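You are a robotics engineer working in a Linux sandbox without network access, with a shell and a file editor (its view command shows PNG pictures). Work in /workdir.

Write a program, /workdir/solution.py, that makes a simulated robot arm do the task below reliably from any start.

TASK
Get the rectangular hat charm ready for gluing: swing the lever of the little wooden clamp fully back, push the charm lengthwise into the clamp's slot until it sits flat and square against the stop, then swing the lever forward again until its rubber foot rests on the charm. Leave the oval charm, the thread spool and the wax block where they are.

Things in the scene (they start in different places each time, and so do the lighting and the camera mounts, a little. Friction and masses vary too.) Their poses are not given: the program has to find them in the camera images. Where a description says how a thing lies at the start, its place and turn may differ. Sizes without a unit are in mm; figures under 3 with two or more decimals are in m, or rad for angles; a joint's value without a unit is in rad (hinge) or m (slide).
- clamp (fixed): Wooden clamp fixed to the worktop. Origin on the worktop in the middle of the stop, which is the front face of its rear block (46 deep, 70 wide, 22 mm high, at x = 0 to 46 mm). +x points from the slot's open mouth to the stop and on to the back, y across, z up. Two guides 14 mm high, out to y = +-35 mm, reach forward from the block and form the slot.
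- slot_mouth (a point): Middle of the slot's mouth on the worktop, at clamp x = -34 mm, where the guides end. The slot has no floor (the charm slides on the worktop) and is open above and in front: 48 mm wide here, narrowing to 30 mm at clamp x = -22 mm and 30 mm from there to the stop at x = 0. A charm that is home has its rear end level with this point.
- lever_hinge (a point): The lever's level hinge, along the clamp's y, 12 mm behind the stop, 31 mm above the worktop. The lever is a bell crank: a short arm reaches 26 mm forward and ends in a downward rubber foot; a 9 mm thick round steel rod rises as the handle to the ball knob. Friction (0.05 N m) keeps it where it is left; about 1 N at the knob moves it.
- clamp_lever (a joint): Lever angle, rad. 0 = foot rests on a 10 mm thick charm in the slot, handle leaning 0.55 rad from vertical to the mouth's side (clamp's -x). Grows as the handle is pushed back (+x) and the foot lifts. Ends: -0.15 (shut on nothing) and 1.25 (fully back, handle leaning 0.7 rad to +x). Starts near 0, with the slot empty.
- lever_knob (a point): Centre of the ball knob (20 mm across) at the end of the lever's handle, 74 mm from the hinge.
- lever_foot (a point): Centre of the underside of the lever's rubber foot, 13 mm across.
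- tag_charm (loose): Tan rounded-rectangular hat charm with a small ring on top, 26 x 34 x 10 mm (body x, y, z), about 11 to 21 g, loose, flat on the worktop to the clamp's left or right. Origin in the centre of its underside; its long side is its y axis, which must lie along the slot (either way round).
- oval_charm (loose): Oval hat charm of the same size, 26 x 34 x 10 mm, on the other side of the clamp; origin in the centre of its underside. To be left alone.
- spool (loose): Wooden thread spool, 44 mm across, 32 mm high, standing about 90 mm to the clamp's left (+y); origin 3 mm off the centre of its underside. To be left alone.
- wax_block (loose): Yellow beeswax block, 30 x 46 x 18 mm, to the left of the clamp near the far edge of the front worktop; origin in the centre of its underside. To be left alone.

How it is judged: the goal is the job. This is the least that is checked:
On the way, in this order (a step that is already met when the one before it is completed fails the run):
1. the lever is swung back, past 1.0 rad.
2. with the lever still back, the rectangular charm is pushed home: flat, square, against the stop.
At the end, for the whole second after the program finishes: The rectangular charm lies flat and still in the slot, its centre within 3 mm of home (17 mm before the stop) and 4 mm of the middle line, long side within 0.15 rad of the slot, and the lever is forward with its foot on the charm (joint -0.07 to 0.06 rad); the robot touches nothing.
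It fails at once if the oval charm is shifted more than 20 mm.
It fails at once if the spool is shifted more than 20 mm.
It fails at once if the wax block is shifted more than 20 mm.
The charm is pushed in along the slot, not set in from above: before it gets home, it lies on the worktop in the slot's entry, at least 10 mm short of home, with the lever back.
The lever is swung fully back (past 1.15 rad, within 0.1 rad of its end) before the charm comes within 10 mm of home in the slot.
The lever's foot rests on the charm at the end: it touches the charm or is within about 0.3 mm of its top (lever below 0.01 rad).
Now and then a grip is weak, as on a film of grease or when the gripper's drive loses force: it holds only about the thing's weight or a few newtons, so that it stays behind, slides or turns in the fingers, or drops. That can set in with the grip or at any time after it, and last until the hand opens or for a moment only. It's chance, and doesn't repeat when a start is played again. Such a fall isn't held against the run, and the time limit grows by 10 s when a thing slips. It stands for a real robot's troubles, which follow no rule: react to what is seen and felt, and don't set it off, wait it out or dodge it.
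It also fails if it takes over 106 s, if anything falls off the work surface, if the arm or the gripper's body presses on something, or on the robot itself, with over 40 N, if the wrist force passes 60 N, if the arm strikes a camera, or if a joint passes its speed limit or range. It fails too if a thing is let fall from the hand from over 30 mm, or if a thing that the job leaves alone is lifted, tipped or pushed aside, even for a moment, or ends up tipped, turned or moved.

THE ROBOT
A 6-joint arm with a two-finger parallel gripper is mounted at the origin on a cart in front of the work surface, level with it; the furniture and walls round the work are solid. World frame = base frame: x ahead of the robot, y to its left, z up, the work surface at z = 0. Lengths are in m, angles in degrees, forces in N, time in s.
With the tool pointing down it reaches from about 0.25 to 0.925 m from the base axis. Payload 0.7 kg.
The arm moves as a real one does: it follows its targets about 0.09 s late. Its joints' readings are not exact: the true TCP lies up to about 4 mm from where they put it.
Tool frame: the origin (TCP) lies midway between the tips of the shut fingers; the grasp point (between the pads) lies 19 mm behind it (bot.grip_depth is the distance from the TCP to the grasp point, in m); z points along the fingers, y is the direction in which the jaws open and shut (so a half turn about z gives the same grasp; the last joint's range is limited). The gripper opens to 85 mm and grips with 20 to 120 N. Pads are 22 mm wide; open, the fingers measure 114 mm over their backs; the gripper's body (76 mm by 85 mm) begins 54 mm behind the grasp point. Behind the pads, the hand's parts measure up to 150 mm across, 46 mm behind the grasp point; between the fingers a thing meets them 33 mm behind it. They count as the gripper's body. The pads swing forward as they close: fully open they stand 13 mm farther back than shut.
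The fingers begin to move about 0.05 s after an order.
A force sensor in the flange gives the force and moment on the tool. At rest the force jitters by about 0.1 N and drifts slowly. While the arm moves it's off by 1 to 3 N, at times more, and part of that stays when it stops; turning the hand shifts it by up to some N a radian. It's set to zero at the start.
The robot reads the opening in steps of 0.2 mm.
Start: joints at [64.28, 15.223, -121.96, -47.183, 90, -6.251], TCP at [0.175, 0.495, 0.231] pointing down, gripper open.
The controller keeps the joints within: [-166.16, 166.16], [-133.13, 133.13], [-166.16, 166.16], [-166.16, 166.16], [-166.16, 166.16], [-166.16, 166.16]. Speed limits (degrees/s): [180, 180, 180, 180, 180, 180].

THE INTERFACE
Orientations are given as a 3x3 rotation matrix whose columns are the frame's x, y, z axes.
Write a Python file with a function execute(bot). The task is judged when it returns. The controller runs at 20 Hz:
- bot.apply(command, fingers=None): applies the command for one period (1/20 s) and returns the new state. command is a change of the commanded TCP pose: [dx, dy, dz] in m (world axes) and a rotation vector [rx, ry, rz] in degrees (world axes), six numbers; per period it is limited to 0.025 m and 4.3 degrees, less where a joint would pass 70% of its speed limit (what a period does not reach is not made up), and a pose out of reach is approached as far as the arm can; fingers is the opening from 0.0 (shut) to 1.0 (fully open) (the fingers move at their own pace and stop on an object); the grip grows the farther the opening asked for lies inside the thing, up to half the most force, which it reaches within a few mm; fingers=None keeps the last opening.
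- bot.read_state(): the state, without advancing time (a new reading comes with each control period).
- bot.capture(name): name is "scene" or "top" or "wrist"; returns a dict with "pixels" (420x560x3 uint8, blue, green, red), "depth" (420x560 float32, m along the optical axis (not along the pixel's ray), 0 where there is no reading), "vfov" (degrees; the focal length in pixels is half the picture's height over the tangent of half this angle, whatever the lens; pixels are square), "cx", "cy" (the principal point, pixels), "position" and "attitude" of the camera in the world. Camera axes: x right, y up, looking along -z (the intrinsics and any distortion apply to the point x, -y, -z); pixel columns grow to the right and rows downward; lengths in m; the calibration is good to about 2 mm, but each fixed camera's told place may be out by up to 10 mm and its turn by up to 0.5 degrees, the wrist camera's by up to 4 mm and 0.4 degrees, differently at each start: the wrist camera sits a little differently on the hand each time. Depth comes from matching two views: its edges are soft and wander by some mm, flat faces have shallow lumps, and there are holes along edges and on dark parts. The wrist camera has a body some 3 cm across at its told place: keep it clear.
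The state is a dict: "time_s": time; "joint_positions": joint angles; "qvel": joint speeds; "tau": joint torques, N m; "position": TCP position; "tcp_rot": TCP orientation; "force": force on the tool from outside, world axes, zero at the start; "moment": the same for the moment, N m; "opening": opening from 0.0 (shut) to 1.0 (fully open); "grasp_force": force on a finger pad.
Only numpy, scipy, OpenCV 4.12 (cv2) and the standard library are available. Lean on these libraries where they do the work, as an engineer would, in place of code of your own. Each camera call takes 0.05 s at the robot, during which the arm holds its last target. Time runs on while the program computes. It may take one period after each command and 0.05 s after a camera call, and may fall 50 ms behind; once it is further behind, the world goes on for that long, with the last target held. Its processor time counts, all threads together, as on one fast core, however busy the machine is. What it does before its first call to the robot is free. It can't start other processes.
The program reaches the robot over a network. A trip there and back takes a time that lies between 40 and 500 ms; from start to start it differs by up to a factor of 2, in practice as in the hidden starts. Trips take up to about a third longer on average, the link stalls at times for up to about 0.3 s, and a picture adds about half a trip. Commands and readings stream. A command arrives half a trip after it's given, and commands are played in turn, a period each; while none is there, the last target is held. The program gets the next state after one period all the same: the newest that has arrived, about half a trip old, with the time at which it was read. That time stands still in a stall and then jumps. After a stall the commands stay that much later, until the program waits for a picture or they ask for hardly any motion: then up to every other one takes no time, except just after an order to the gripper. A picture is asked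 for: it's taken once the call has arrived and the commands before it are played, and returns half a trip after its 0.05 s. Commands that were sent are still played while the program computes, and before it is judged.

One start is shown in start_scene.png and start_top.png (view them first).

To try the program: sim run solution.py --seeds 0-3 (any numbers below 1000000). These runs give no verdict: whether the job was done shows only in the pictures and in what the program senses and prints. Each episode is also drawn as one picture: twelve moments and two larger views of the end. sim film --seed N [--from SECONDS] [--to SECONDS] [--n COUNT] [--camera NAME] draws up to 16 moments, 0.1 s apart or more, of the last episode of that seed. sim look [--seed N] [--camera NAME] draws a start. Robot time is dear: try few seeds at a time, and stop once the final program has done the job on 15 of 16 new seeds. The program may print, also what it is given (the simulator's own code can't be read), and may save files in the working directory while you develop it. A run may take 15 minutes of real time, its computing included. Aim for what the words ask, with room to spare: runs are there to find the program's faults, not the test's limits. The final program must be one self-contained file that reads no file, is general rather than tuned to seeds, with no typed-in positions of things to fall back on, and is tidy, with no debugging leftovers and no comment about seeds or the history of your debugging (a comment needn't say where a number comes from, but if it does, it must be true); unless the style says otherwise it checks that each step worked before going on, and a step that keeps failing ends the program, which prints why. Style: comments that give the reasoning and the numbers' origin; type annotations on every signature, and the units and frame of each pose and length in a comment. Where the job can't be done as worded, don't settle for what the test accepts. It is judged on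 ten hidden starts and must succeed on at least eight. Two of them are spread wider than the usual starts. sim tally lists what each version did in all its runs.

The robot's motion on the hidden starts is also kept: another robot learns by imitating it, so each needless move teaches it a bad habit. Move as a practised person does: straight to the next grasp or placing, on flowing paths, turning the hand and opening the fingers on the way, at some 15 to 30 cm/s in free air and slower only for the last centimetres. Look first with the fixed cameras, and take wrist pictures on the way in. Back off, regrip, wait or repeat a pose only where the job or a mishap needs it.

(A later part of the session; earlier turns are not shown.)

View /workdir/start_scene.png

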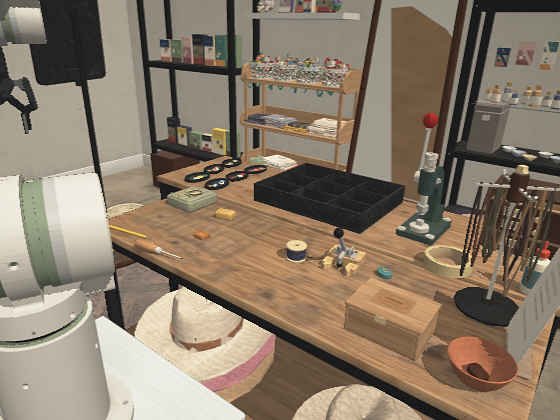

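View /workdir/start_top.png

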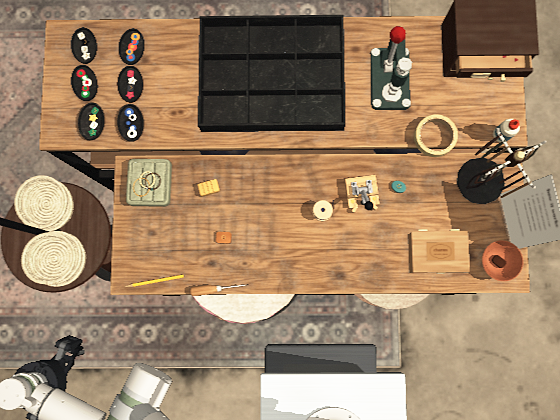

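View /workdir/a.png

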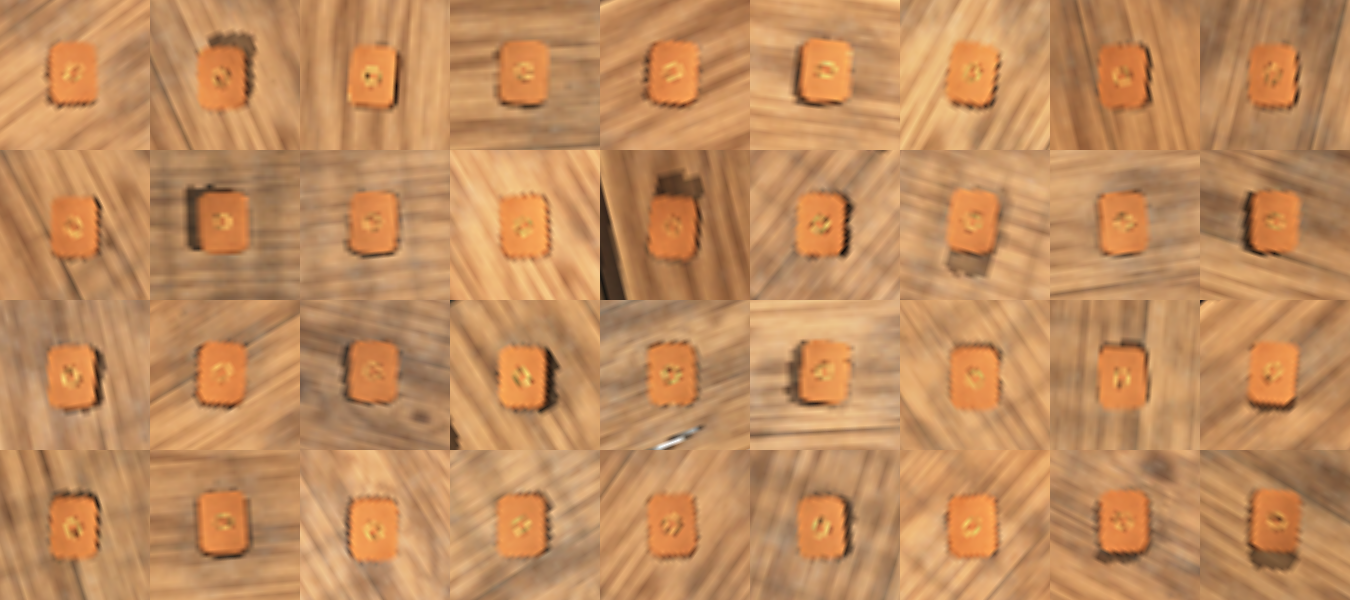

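```bash
cd /workdir; cat solution.py devtail.py > dev.py; sim run dev.py --seeds 0
```

```text
seed 0: ran (26.66 s, 0.12 s of it while the program computed)
  peaks (forces smoothed over 0.04 s; joint_speed as a share of its limit): {'wrist_N': 15.24, 'joint_speed': 0.32}
  printed:
      0.7 spot_clamp [520. -82.   0.] -20.0
      0.7 spot_charm [448.1 371.2   5. ] 49.7
      3.9 find_seam_end [ 9.1  1.5 -5.5]
      3.9 fit_clamp [514.7 -73.8  -0.1] -21.3
      3.9 fit_lever -0.12
      7.9 touch 3.56 mm past expected steps 40
     10.7 fit_charm [440.8 371.6   4.8] -133.8 tilt 0.00 low -0.1 whole True table -0.2
     14.8 fit_charm [457.3 -51.   41.8] 160.1 tilt 0.01 low 36.4 whole True table 0.3
     14.8 fit_clamp [515.1 -74.1   0.3] -21.0
     14.8 fit_lever 1.244
     19.7 touch 1.54 mm past expected steps 30
     23.9 touch 0.16 mm past expected steps 28
     25.3 fit_lever -0.016
    Done: the charm is against the stop and the foot rests on it.
      peak along -7.6;  peak along -7.6;  peak along -7.2;/workdir/d/run_515_-74.pkl
seed 0 drawn, picture: /workdir/pics/film_7_0.png
1 run
```

View /workdir/pics/film_7_0.png

```bash
cd /workdir; cat > lg.py <<'E'
import pickle,sys,numpy as np,cv2, solution as S
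np.set_printoptions(precision=1,suppress=True,linewidth=150,floatmode='fixed')
o=pickle.load(open(sys.argv[1],'rb')); C=S.Frame(*o['clamp']); p=o['log'][0][2]['position'].copy()
a,b=float(sys.argv[2]),float(sys.argv[3]); k=int(sys.argv[4])
for i,(c,f,s) in enumerate(o['log']):
    p=p+c[:3]
    if a<=s['time_s']<=b and i%k==0: print(i,f"{s['time_s']:.2f}",C.local(p)*1e3,C.local(s['position'])*1e3,s['force']@C.axes,None if f is None else round(f*85),f"{s['opening']*85:.1f} {s['grasp_force']:.0f}")
W=[c['pixels'] for n,_,c in o['pics'][2:] if n=='wrist']; W+=[W[0]*0]*(-len(W)%2)
cv2.imwrite('b.png',np.vstack([np.hstack(W[i:i+2]) for i in range(0,len(W),2)]))
E
python3 lg.py d/run_515_-74.pkl 3.5 25 2
```

View /workdir/b.png

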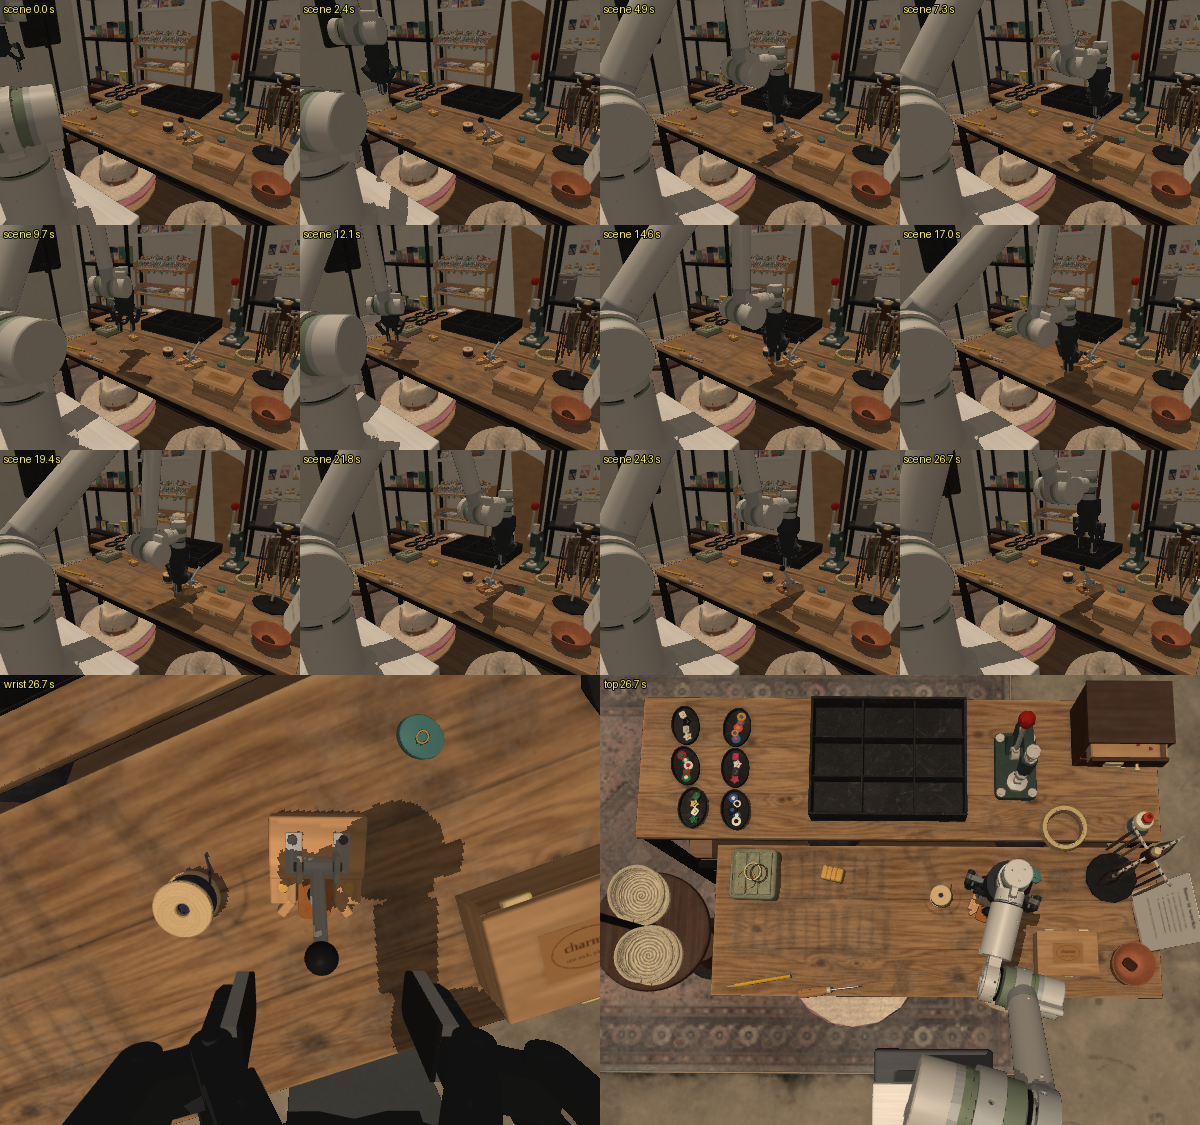

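```text
56 3.99 [-72.4  -6.8 113.7] [-72.9  -6.4 116.0] [ 7.5 -5.3  0.4] None 0.0 0
58 4.09 [-71.4  -5.7 108.0] [-72.8  -6.4 115.7] [ 7.5 -5.2  0.1] None 0.0 0
60 4.18 [-69.2  -3.4  96.6] [-72.8  -6.3 115.5] [ 7.8 -5.6 -0.1] None 0.0 0
62 4.29 [-66.1  -1.1  84.9] [-73.1  -6.4 113.7] [ 7.6 -5.7 -0.2] None 0.0 0
64 4.38 [-62.4   0.1  78.6] [-71.6  -6.2 110.3] [ 6.5 -6.0  0.4] None 0.0 0
66 4.49 [-57.8   0.4  77.9] [-68.9  -5.7  99.8] [ 8.2 -5.5  0.1] None 0.0 0
68 4.59 [-52.2   0.4  80.6] [-66.6  -4.1  87.0] [ 8.5 -5.9 -1.2] None 0.0 0
70 4.69 [-45.5   0.3  85.2] [-63.6  -2.7  78.5] [ 7.9 -6.9 -0.1] None 0.0 0
72 4.76 [-38.0   0.3  90.1] [-60.4  -1.7  77.1] [ 8.0 -6.8 -1.4] None 0.0 0
74 4.88 [-30.0   0.3  94.2] [-53.7  -0.6  78.2] [ 8.1 -6.4 -0.6] None 0.0 0
76 4.99 [-21.6   0.2  97.3] [-47.8   0.0  82.2] [ 6.7 -7.0  0.6] None 0.0 1
78 5.08 [-13.0   0.2  99.5] [-40.7   0.9  87.3] [ 6.7 -6.8 -1.4] None 0.0 1
80 5.17 [ -4.1   0.2 100.6] [-33.5   1.8  91.5] [ 6.7 -8.7 -0.6] None 0.0 0
82 5.26 [  4.7   0.1 100.1] [-26.8   2.7  94.6] [ 7.6 -7.7  0.2] None 0.0 0
84 5.39 [13.4  0.1 98.1] [-15.1   2.8  98.6] [ 6.8 -5.0 -1.7] None -0.0 0
86 5.48 [21.7  0.1 94.8] [ -6.4   2.1 101.3] [ 7.2 -6.6 -1.3] None 0.0 0
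88 5.59 [29.2  0.0 90.8] [  4.4   1.5 103.8] [ 5.6 -5.7  0.7] None -0.0 0
90 5.68 [34.1  0.0 87.8] [ 12.6   1.0 102.1] [ 7.7 -5.7  1.9] None -0.0 0
92 5.79 [35.9  0.0 86.6] [21.3  0.5 97.6] [ 8.2 -6.7  1.2] None -0.0 0
94 5.89 [36.1  0.0 86.4] [28.4  0.3 92.7] [ 8.1 -7.2  1.1] None 0.0 0
96 5.97 [36.5  0.0 86.4] [32.8  0.2 89.2] [ 8.0 -6.2  1.2] None 0.0 0
98 6.09 [36.9  0.0 86.4] [35.6  0.1 86.7] [ 7.7 -5.4 -0.6] None 0.0 0
100 6.18 [37.3 -0.0 86.4] [36.0  0.1 86.6] [ 7.1 -5.8 -0.3] None 0.0 0
102 6.26 [37.6 -0.0 86.4] [36.0  0.1 86.6] [ 7.0 -5.9 -0.7] None 0.0 0
104 6.38 [37.7 -0.0 86.4] [36.3  0.2 86.6] [ 7.0 -5.4 -1.7] None 0.0 1
106 6.48 [38.0 -0.0 86.4] [36.9  0.3 86.9] [ 6.4 -5.9 -0.9] None 0.0 1
108 6.58 [38.4 -0.0 86.4] [37.5  0.4 87.2] [ 6.6 -5.8 -0.7] None 0.0 1
110 6.69 [38.8 -0.0 86.4] [37.8  0.4 87.1] [ 6.9 -5.5 -0.4] None 0.0 0
112 6.78 [39.2 -0.0 86.4] [38.1  0.4 87.0] [ 6.6 -6.1 -0.7] None 0.0 0
114 6.88 [39.6 -0.0 86.4] [38.3  0.5 86.9] [ 6.2 -5.8 -0.9] None 0.0 0
116 6.99 [40.0 -0.0 86.4] [38.7  0.4 86.9] [ 6.5 -5.4 -0.8] None 0.0 0
118 7.09 [40.4 -0.0 86.4] [39.3  0.2 86.9] [ 5.9 -5.5 -0.8] None 0.0 0
120 7.18 [40.8 -0.0 86.4] [39.6  0.2 87.0] [ 6.1 -5.4 -0.4] None 0.0 0
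122 7.28 [41.2 -0.0 86.4] [40.0  0.2 87.0] [ 7.1 -5.3 -0.7] None 0.0 0
124 7.39 [41.6 -0.0 86.4] [40.4  0.3 87.0] [ 7.0 -5.9 -0.5] None 0.0 0
126 7.48 [42.0 -0.0 86.4] [40.8  0.3 87.0] [ 7.5 -5.8 -1.0] None 0.0 0
128 7.54 [42.4 -0.0 86.4] [41.0  0.3 87.0] [ 7.3 -5.0 -0.7] None 0.0 0
130 7.69 [42.7 -0.0 86.4] [41.3  0.3 86.8] [ 6.0 -5.1 -0.0] None 0.0 1
132 7.78 [42.9 -0.0 86.4] [41.5  0.3 86.7] [ 4.6 -5.2  0.5] None 0.0 2
134 7.88 [43.1 -0.0 86.4] [41.6  0.3 86.6] [ 3.0 -6.0  1.9] None 0.0 3
136 7.97 [42.1 -0.0 86.8] [41.8  0.3 86.6] [ 1.6 -6.1  2.4] None 0.0 4
138 8.09 [38.1 -0.0 89.8] [41.8  0.3 86.5] [ 0.8 -5.6  3.4] None 0.0 4
140 8.18 [32.8  0.8 97.7] [41.9  0.3 86.5] [ 0.6 -6.0  3.7] None 0.0 4
142 8.29 [ 26.6   6.7 106.0] [41.9  0.3 86.5] [ 0.4 -5.8  3.5] 44 0.0 4
144 8.39 [ 16.5  21.3 108.7] [40.9  0.2 87.5] [ 8.3 -6.1 -0.5] 44 0.0 0
146 8.47 [  2.5  41.5 106.6] [37.8 -0.1 92.1] [ 8.4 -6.6 -1.2] 44 0.0 0
148 8.59 [-12.1  62.8 103.7] [ 30.2   2.8 104.3] [ 8.9 -7.3 -1.2] 44 8.2 0
150 8.66 [-26.7  84.1 100.8] [ 24.5  10.7 108.9] [10.0 -9.5 -0.9] 44 18.3 0
152 8.78 [-41.4 105.4  97.9] [  7.4  34.4 108.3] [11.0 -4.6  0.2] 44 36.9 0
154 8.86 [-56.0 126.7  95.0] [ -3.8  50.5 106.1] [ 7.3 -5.8 -2.3] 44 43.9 0
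156 8.97 [-70.6 148.0  92.1] [-20.7  75.8 103.7] [ 8.7 -6.5  1.7] 44 43.9 0
158 9.08 [-85.3 169.3  89.2] [-36.0  99.2 102.3] [ 6.2 -6.1  1.3] 44 43.9 0
160 9.18 [-99.9 190.6  86.3] [-50.3 120.7 100.0] [ 8.0 -4.7  0.3] 44 43.9 0
162 9.29 [-114.5  211.9   83.4] [-66.2 143.9  96.9] [ 8.6 -3.3 -1.7] 44 43.9 0
164 9.39 [-129.2  233.2   80.5] [-80.7 165.2  94.0] [ 5.3 -4.1  1.1] 44 43.9 0
166 9.45 [-143.8  254.5   77.7] [-89.3 177.7  92.3] [ 7.3 -2.5  1.4] 44 43.9 0
168 9.59 [-158.4  275.8   74.8] [-111.5  207.0   87.3] [ 9.1 -1.8  1.2] 44 43.9 0
170 9.68 [-173.1  297.1   71.9] [-126.6  225.3   83.7] [ 7.1 -1.9  0.1] 44 43.9 0
172 9.78 [-187.7  318.4   69.0] [-139.9  244.8   81.1] [ 5.9 -1.2 -0.6] 44 43.9 0
174 9.88 [-202.3  339.7   66.1] [-155.0  268.2   78.5] [ 4.3 -2.4 -0.5] 44 43.9 0
176 9.99 [-216.6  360.5   63.2] [-170.4  291.6   75.8] [ 1.7  0.9 -1.7] 44 43.9 0
178 10.07 [-227.9  376.9   61.0] [-182.5  309.3   73.4] [ 3.4  1.1 -0.8] 44 43.9 0
180 10.16 [-233.3  384.7   59.9] [-194.6  327.0   71.0] [ 2.1  0.7 -2.2] 44 43.9 0
182 10.29 [-234.2  386.0   59.8] [-213.7  355.0   67.2] [ 3.1 -0.5  0.4] 44 43.9 0
184 10.82 [-234.0  386.2   58.7] [-233.8  385.8   60.7] [ 2.4 -0.4  0.5] 44 43.9 0
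186 10.92 [-233.0  387.2   53.0] [-233.8  385.9   60.5] [2.5 0.0 0.4] 44 43.9 0
188 11.00 [-231.1  389.2   41.5] [-233.8  386.0   60.3] [ 2.7  0.2 -0.2] 44 43.9 0
190 11.07 [-229.2  391.1   28.1] [-233.7  386.0   59.8] [ 1.9 -0.2 -0.3] 44 43.9 0
192 11.20 [-228.3  392.1   17.0] [-233.2  386.7   54.9] [ 1.0  0.4 -0.3] 44 43.9 0
194 11.29 [-228.1  392.2    9.2] [-231.9  388.7   47.4] [ 1.6 -1.2  0.8] 44 43.9 0
196 11.40 [-228.1  392.2    4.9] [-230.4  390.9   32.9] [ 3.1 -0.7 -0.6] 44 43.9 0
198 11.52 [-228.1  392.2    3.0] [-229.6  392.0   18.2] [ 2.8 -0.3 -1.0] 44 43.9 0
200 11.60 [-228.1  392.2    2.6] [-229.4  392.3   10.8] [ 2.0 -0.4  0.3] 44 43.9 0
202 11.71 [-228.1  392.2    2.5] [-229.3  392.5    5.3] [ 3.2 -0.1  0.2] 14 43.9 0
204 11.81 [-228.1  392.2    2.5] [-229.1  392.7    3.5] [ 2.9  0.0 -0.1] 14 43.9 0
206 11.91 [-228.1  392.2    2.5] [-228.9  393.0    3.2] [3.3 0.1 0.1] 14 43.9 0
208 12.02 [-228.1  392.2    2.5] [-228.9  393.1    3.3] [ 3.4  0.3 -0.5] 14 35.7 0
210 12.10 [-228.1  392.2    2.5] [-228.8  393.2    3.5] [-1.3 -7.2 12.4] 14 24.0 54
212 12.21 [-228.1  392.2    3.6] [-228.7  393.4    3.6] [ 1.5 -1.8  5.6] None 23.7 59
214 12.32 [-228.1  392.2    9.5] [-228.7  393.4    3.6] [ 1.9 -1.6  5.1] None 23.7 59
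216 12.41 [-227.6  390.9   20.7] [-228.7  393.4    3.6] [ 1.5 -1.6  5.3] None 23.7 59
218 12.49 [-224.1  382.9   30.6] [-228.7  393.4    3.6] [ 1.8 -1.5  5.7] None 23.7 59
220 12.59 [-216.4  365.2   34.6] [-229.0  392.9    4.1] [ 2.3  0.7 -1.3] None 23.7 59
222 12.72 [-206.3  342.1   35.4] [-228.2  393.5   15.8] [ 2.0 -0.2 -1.7] None 23.7 59
224 12.81 [-195.9  318.3   35.7] [-225.3  389.5   28.2] [1.5 1.8 0.2] None 23.7 59
226 12.88 [-185.6  294.4   36.0] [-221.3  378.7   34.0] [1.0 1.5 0.4] None 23.7 59
228 13.01 [-175.2  270.6   36.3] [-209.9  351.7   36.6] [ 4.8 -1.5 -0.2] None 23.7 59
230 13.11 [-164.8  246.7   36.6] [-199.4  327.5   36.5] [ 3.6  0.9 -0.5] None 23.7 59
232 13.22 [-154.4  222.9   36.9] [-188.0  301.5   36.6] [ 4.2 -0.8  0.6] None 23.7 59
234 13.32 [-144.0  199.1   37.2] [-177.6  277.6   36.9] [ 5.5 -1.3 -0.1] None 23.7 59
236 13.42 [-133.7  175.2   37.5] [-167.2  253.7   37.2] [ 5.8  0.7 -0.0] None 23.7 59
238 13.52 [-123.3  151.4   37.8] [-156.8  229.9   37.4] [ 3.6  0.4 -0.4] None 23.7 59
240 13.60 [-112.9  127.6   38.1] [-148.1  210.0   37.7] [ 5.5 -1.2 -2.1] None 23.7 59
242 13.68 [-102.5  103.7   38.4] [-139.5  190.1   37.9] [ 7.4 -1.2 -0.2] None 25.6 6
244 13.78 [-92.2  79.9  38.7] [-129.1  166.3   38.2] [ 6.6 -2.9  0.9] None 25.8 3
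246 13.92 [-81.8  56.0  39.0] [-115.3  134.5   38.5] [ 6.2 -5.3 -1.1] None 25.8 2
248 14.01 [-71.5  32.5  39.3] [-105.8  112.6   38.8] [ 6.8 -4.1  1.0] None 25.8 2
250 14.12 [-63.0  12.9  39.5] [-94.5  86.8  39.1] [ 8.1 -3.6  0.4] None 25.8 2
252 14.22 [-58.6   2.7  39.6] [-84.1  62.9  39.4] [ 8.9 -4.4 -0.5] None 25.8 2
254 14.31 [-57.6   0.4  39.7] [-75.3  41.0  39.9] [ 7.4 -3.8  0.6] None 25.8 2
256 14.80 [-57.5   0.4  39.5] [-58.1   0.6  40.3] [ 8.1 -5.8 -0.8] None 25.8 2
258 14.92 [-56.5   0.3  36.7] [-57.8   0.6  40.4] [ 8.5 -6.0 -0.9] None 25.8 2
260 15.01 [-53.8   0.1  28.7] [-57.6   0.6  40.4] [ 7.8 -5.8 -0.6] None 25.8 2
262 15.12 [-50.9  -0.1  18.2] [-57.4   0.7  40.5] [ 7.8 -5.9 -0.5] None 25.8 2
264 15.20 [-49.4  -0.1  10.2] [-56.7   0.8  40.3] [ 7.7 -6.5  0.3] None 25.8 2
266 15.29 [-49.0  -0.1   6.0] [-54.2   1.1  36.3] [ 8.1 -5.4  0.2] None 25.8 2
268 15.38 [-49.0  -0.1   4.5] [-51.8   1.4  26.9] [ 8.3 -7.2  0.3] None 25.8 2
270 15.51 [-49.0  -0.1   4.2] [-50.0   1.2  13.8] [ 8.6 -6.2 -0.5] None 25.8 2
272 15.59 [-49.0  -0.1   4.2] [-49.6   0.9   8.2] [ 9.0 -6.3 -0.2] 38 25.8 2
274 15.70 [-49.0  -0.1   4.2] [-49.1   0.7   5.7] [ 3.0 -4.6 11.8] 38 23.3 59
276 15.82 [-49.0  -0.1   4.2] [-49.0   0.7   5.5] [ 2.3 -5.1 10.8] 38 24.0 44
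278 15.91 [-49.7  -0.1   4.2] [-48.8   0.7   5.3] [ 7.8 -4.9  0.1] None 36.4 0
280 16.01 [-53.6  -0.1   4.1] [-48.9   0.5   5.0] [ 7.8 -5.1  0.5] None 38.1 0
282 16.12 [-61.6  -0.1   3.8] [-48.9   0.2   4.8] [ 8.0 -5.3 -0.0] None 38.1 0
284 16.22 [-71.4  -0.1   3.5] [-48.1   0.3   5.3] [ 8.1 -5.9  0.3] None 38.1 0
286 16.29 [-79.7  -0.0   3.2] [-49.3   0.1   5.6] [ 9.3 -6.4  0.1] None 38.1 0
288 16.40 [-84.1  -0.0   3.0] [-58.0  -1.0   4.9] [ 7.8 -7.3 -0.1] None 38.1 0
290 16.50 [-85.1   0.0   3.0] [-67.1  -2.0   4.4] [ 8.9 -5.7 -0.0] None 38.1 0
292 16.62 [-85.1   0.0   3.0] [-77.1  -2.2   3.6] [ 7.6 -6.8 -0.7] 0 38.1 0
294 16.69 [-85.1   0.0   3.0] [-80.3  -1.8   3.5] [ 7.3 -6.0 -0.4] 0 38.1 0
296 16.80 [-84.9   0.0   3.0] [-83.9  -0.9   3.4] [ 8.8 -5.8 -0.5] None 38.1 0
298 16.90 [-83.5   0.0   3.0] [-84.7  -0.4   3.4] [ 9.6 -5.9  0.1] None 29.6 0
300 17.01 [-80.7   0.0   3.0] [-84.8   0.0   3.5] [ 9.4 -6.8 -0.1] None 13.6 0
302 17.10 [-77.2   0.0   3.0] [-84.8   0.2   3.5] [ 9.1 -6.0  0.3] None 0.7 0
304 17.20 [-73.7   0.0   3.0] [-85.1   0.1   3.3] [ 9.4 -6.5  0.2] None 0.0 0
306 17.30 [-70.2   0.0   3.0] [-84.4   0.2   1.9] [ 7.5 -6.3 -0.3] None 0.0 0
308 17.42 [-66.7   0.0   3.0] [-79.9   0.8   1.2] [ 7.6 -6.4 -1.4] None 0.0 0
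310 17.52 [-63.2   0.0   3.0] [-75.6   1.4   1.9] [ 7.5 -5.6 -1.7] None 0.0 0
312 17.61 [-59.7   0.0   3.0] [-71.8   1.9   2.6] [ 7.0 -5.0 -1.0] None 0.0 0
314 17.69 [-56.2   0.0   3.0] [-68.8   2.1   3.0] [ 6.6 -5.5 -0.3] None 0.0 0
316 17.77 [-52.7   0.0   3.0] [-65.9   1.7   3.2] [ 6.9 -5.9 -0.8] None 0.0 0
318 17.91 [-49.6   0.0   3.0] [-60.5   1.0   3.4] [ 7.8 -5.4 -0.8] None 0.0 0
320 18.02 [-47.6   0.0   3.0] [-56.6   0.6   3.5] [ 7.3 -5.7 -0.5] None 0.0 0
322 18.11 [-47.0   0.0   3.0] [-53.3   0.4   3.5] [ 7.5 -5.9 -0.5] None 0.0 0
324 18.18 [-46.8   0.0   3.0] [-51.0   0.3   3.5] [ 7.9 -6.1 -1.3] None 0.0 0
326 18.32 [-46.4   0.0   3.0] [-47.7   0.3   3.6] [ 8.4 -6.6 -0.3] None 0.0 0
328 18.38 [-46.0   0.0   3.0] [-47.1   0.3   3.6] [ 7.9 -6.3  0.2] None 0.0 0
330 18.50 [-45.6   0.0   3.0] [-46.9   0.3   3.5] [ 7.9 -6.8  0.3] None 0.0 0
332 18.60 [-45.3   0.0   3.0] [-46.6   0.3   3.5] [ 7.6 -6.4  0.3] None 0.0 0
334 18.71 [-44.9   0.0   3.0] [-46.2   0.3   3.5] [ 7.5 -6.0  0.0] None 0.0 0
336 18.82 [-44.5   0.0   3.0] [-45.8   0.3   3.5] [ 7.3 -5.6 -0.4] None 0.0 0
338 18.92 [-44.1   0.0   3.0] [-45.4   0.3   3.5] [ 8.2 -6.1 -0.4] None 0.0 0
340 19.02 [-43.7   0.0   3.0] [-45.0   0.3   3.5] [ 8.4 -6.7 -0.6] None 0.0 0
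342 19.11 [-43.3   0.0   3.0] [-44.7   0.3   3.5] [ 8.4 -6.3 -0.1] None 0.0 0
344 19.22 [-43.0   0.0   3.0] [-44.2   0.3   3.5] [ 7.8 -5.4 -0.2] None 0.0 0
346 19.28 [-42.6   0.0   3.0] [-44.0   0.3   3.5] [ 7.5 -5.9 -0.5] None 0.0 0
348 19.42 [-42.3   0.0   3.0] [-43.6   0.3   3.5] [ 6.5 -6.1  0.6] None 0.0 1
350 19.49 [-42.1   0.0   3.0] [-43.6   0.3   3.4] [ 5.7 -6.1  1.4] None 0.0 1
352 19.61 [-42.0   0.0   3.0] [-43.5   0.3   3.4] [ 3.1 -5.4  3.4] None 0.0 2
354 19.70 [-42.1   0.0   3.0] [-43.5   0.3   3.3] [ 1.8 -5.7  4.2] None 0.0 3
356 19.79 [-43.3   0.0   3.8] [-43.4   0.3   3.2] [-0.0 -5.6  6.2] None 0.0 4
358 19.89 [-46.0   0.0  10.4] [-43.4   0.3   3.2] [ 0.0 -5.7  6.3] None 0.0 4
360 20.01 [-48.3   0.0  27.6] [-43.4   0.3   3.2] [-0.2 -5.8  6.0] None 0.0 4
362 20.12 [-46.8   0.0  51.1] [-43.3   0.4   4.1] [ 0.6 -4.2 -0.8] None 0.0 4
364 20.22 [-37.8   0.0  73.1] [-43.7   0.3  11.6] [ 7.6 -7.1 -1.1] None 0.0 0
366 20.31 [-21.7   0.0  92.0] [-44.5   0.2  26.1] [ 8.4 -5.1 -1.6] None 0.0 0
368 20.39 [ -1.6   0.0 106.1] [-45.3   0.1  42.4] [ 8.5 -4.5  0.2] 0 0.0 0
370 20.49 [ 21.7   0.0 112.7] [-41.7   0.2  64.9] [ 5.1 -6.8 -0.9] 0 0.0 0
372 20.60 [ 47.1   0.0 113.7] [-26.0   0.4  87.8] [ 9.1 -5.8 -0.1] 0 0.0 0
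374 20.72 [ 69.7   0.0 111.5] [ -2.7   0.5 106.3] [ 7.9 -6.8 -1.3] 0 0.0 0
376 20.82 [ 84.2   0.0 103.9] [ 20.6   0.5 115.7] [ 7.0 -6.8 -0.6] 0 0.0 0
378 20.89 [89.3  0.0 91.8] [ 40.0   0.5 119.5] [ 9.2 -7.0 -0.1] 0 0.0 0
380 21.00 [88.9  0.0 81.4] [ 65.8   0.4 118.6] [ 7.5 -6.6  0.3] 0 0.0 0
382 21.11 [85.7  0.0 76.9] [ 83.8   0.3 111.9] [10.4 -5.1  2.0] 0 0.0 0
384 21.20 [81.0  0.0 77.4] [ 89.3   0.2 100.6] [ 8.9 -6.3  1.5] 0 0.0 0
386 21.31 [75.1  0.0 81.0] [91.1  0.3 87.7] [ 7.1 -5.9 -1.0] 0 0.0 0
388 21.40 [68.2  0.0 86.0] [89.5  0.1 81.2] [ 8.9 -4.6 -0.7] 0 0.0 0
390 21.47 [60.7  0.0 90.9] [85.8 -0.2 78.9] [ 8.6 -6.7  0.2] 0 0.0 0
392 21.61 [52.6  0.0 94.8] [78.3 -1.0 79.8] [12.5 -4.9  2.2] 0 0.0 2
394 21.70 [44.2  0.0 97.9] [71.1 -1.7 84.1] [10.1 -6.0  0.9] 0 0.0 1
396 21.78 [ 35.5   0.0 100.0] [64.1 -2.2 88.4] [ 9.9 -3.7  0.2] 0 0.0 1
398 21.90 [ 26.7   0.0 100.9] [54.2 -1.7 93.6] [ 9.0 -6.2 -0.1] 0 0.0 0
400 22.02 [ 17.8   0.0 100.3] [44.6 -0.9 97.8] [ 9.6 -5.8 -1.1] 0 0.0 0
402 22.11 [ 9.2  0.0 98.1] [ 36.7  -0.3 100.1] [ 9.8 -6.7 -0.6] 0 0.0 0
404 22.15 [ 1.9  0.0 95.4] [ 33.2  -0.2 100.8] [ 8.9 -5.8 -1.1] 0 0.0 0
406 22.15 [-2.4  0.0 93.4] [ 33.2  -0.2 100.8] [ 8.9 -5.8 -1.1] 0 0.0 0
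408 22.41 [-3.6  0.0 92.8] [ 13.6   0.3 100.0] [ 8.6 -5.7 -0.0] 0 0.0 0
410 22.52 [-3.9  0.0 92.8] [12.9  0.3 99.9] [ 9.6 -4.9  0.3] None 0.0 0
412 22.61 [-4.3  0.0 92.8] [ 8.0  0.3 98.5] [ 7.8 -6.8  1.3] None 0.0 0
414 22.71 [-4.7  0.0 92.8] [ 0.7  0.3 96.2] [ 9.6 -5.3  0.2] None 0.0 0
416 22.82 [-5.1  0.0 92.8] [-2.8  0.4 95.3] [ 9.0 -4.5 -0.4] None 0.0 0
418 22.92 [-5.2  0.0 92.8] [-3.3  0.4 95.3] [ 9.0 -5.3  0.3] None 0.0 0
420 23.02 [-5.2  0.0 92.8] [-3.5  0.4 95.2] [ 9.0 -5.7  0.8] None 0.0 0
422 23.12 [-5.3  0.0 92.8] [-4.1  0.3 94.6] [ 8.9 -5.9  0.8] None 0.0 0
424 23.22 [-5.7  0.0 92.8] [-4.7  0.2 94.0] [ 8.2 -5.4  0.7] None 0.0 0
426 23.32 [-6.1  0.0 92.8] [-5.0  0.2 93.6] [ 8.6 -5.4  0.6] None 0.0 0
428 23.38 [-6.5  0.0 92.8] [-5.0  0.2 93.6] [ 8.7 -5.7  0.5] None 0.0 0
430 23.51 [-6.6  0.0 92.8] [-5.2  0.2 93.5] [ 9.5 -5.2  1.2] None 0.0 1
432 23.59 [-6.8  0.0 92.8] [-5.4  0.2 93.5] [11.3 -5.7  1.4] None 0.0 1
434 23.70 [-7.0  0.0 92.8] [-5.6  0.3 93.5] [11.8 -7.3  1.9] None 0.0 2
436 23.81 [-7.2  0.0 92.8] [-5.7  0.3 93.5] [12.9 -7.1  1.7] None 0.0 2
438 23.91 [-7.1  0.0 92.8] [-5.9  0.3 93.4] [14.2 -7.1  1.8] None 0.0 3
440 24.02 [-5.5  0.0 93.6] [-6.0  0.3 93.5] [14.1 -6.8  1.1] None 0.0 3
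442 24.06 [-1.5  0.0 97.4] [-6.0  0.3 93.5] [14.7 -7.0  1.0] None 0.0 3
444 24.06 [  2.3   0.0 106.5] [-6.0  0.3 93.5] [14.7 -7.0  1.0] None 0.0 3
446 24.32 [  2.4   0.0 119.7] [-6.0  0.3 93.5] [15.1 -6.8  1.1] 60 0.0 3
448 24.42 [ -1.0   0.0 133.5] [-6.1  0.3 93.4] [16.1 -6.8  2.2] 60 0.0 4
450 24.49 [ -4.9   0.0 144.2] [-6.1  0.3 93.2] [14.0 -6.9  4.6] 60 0.0 4
452 24.61 [ -6.9   0.0 149.2] [-5.3  0.4 94.6] [ 8.9 -5.4 -0.7] 60 0.0 0
454 24.68 [ -7.2   0.0 150.0] [ -3.7   0.7 100.9] [ 7.0 -5.2 -0.7] 60 0.0 0
```

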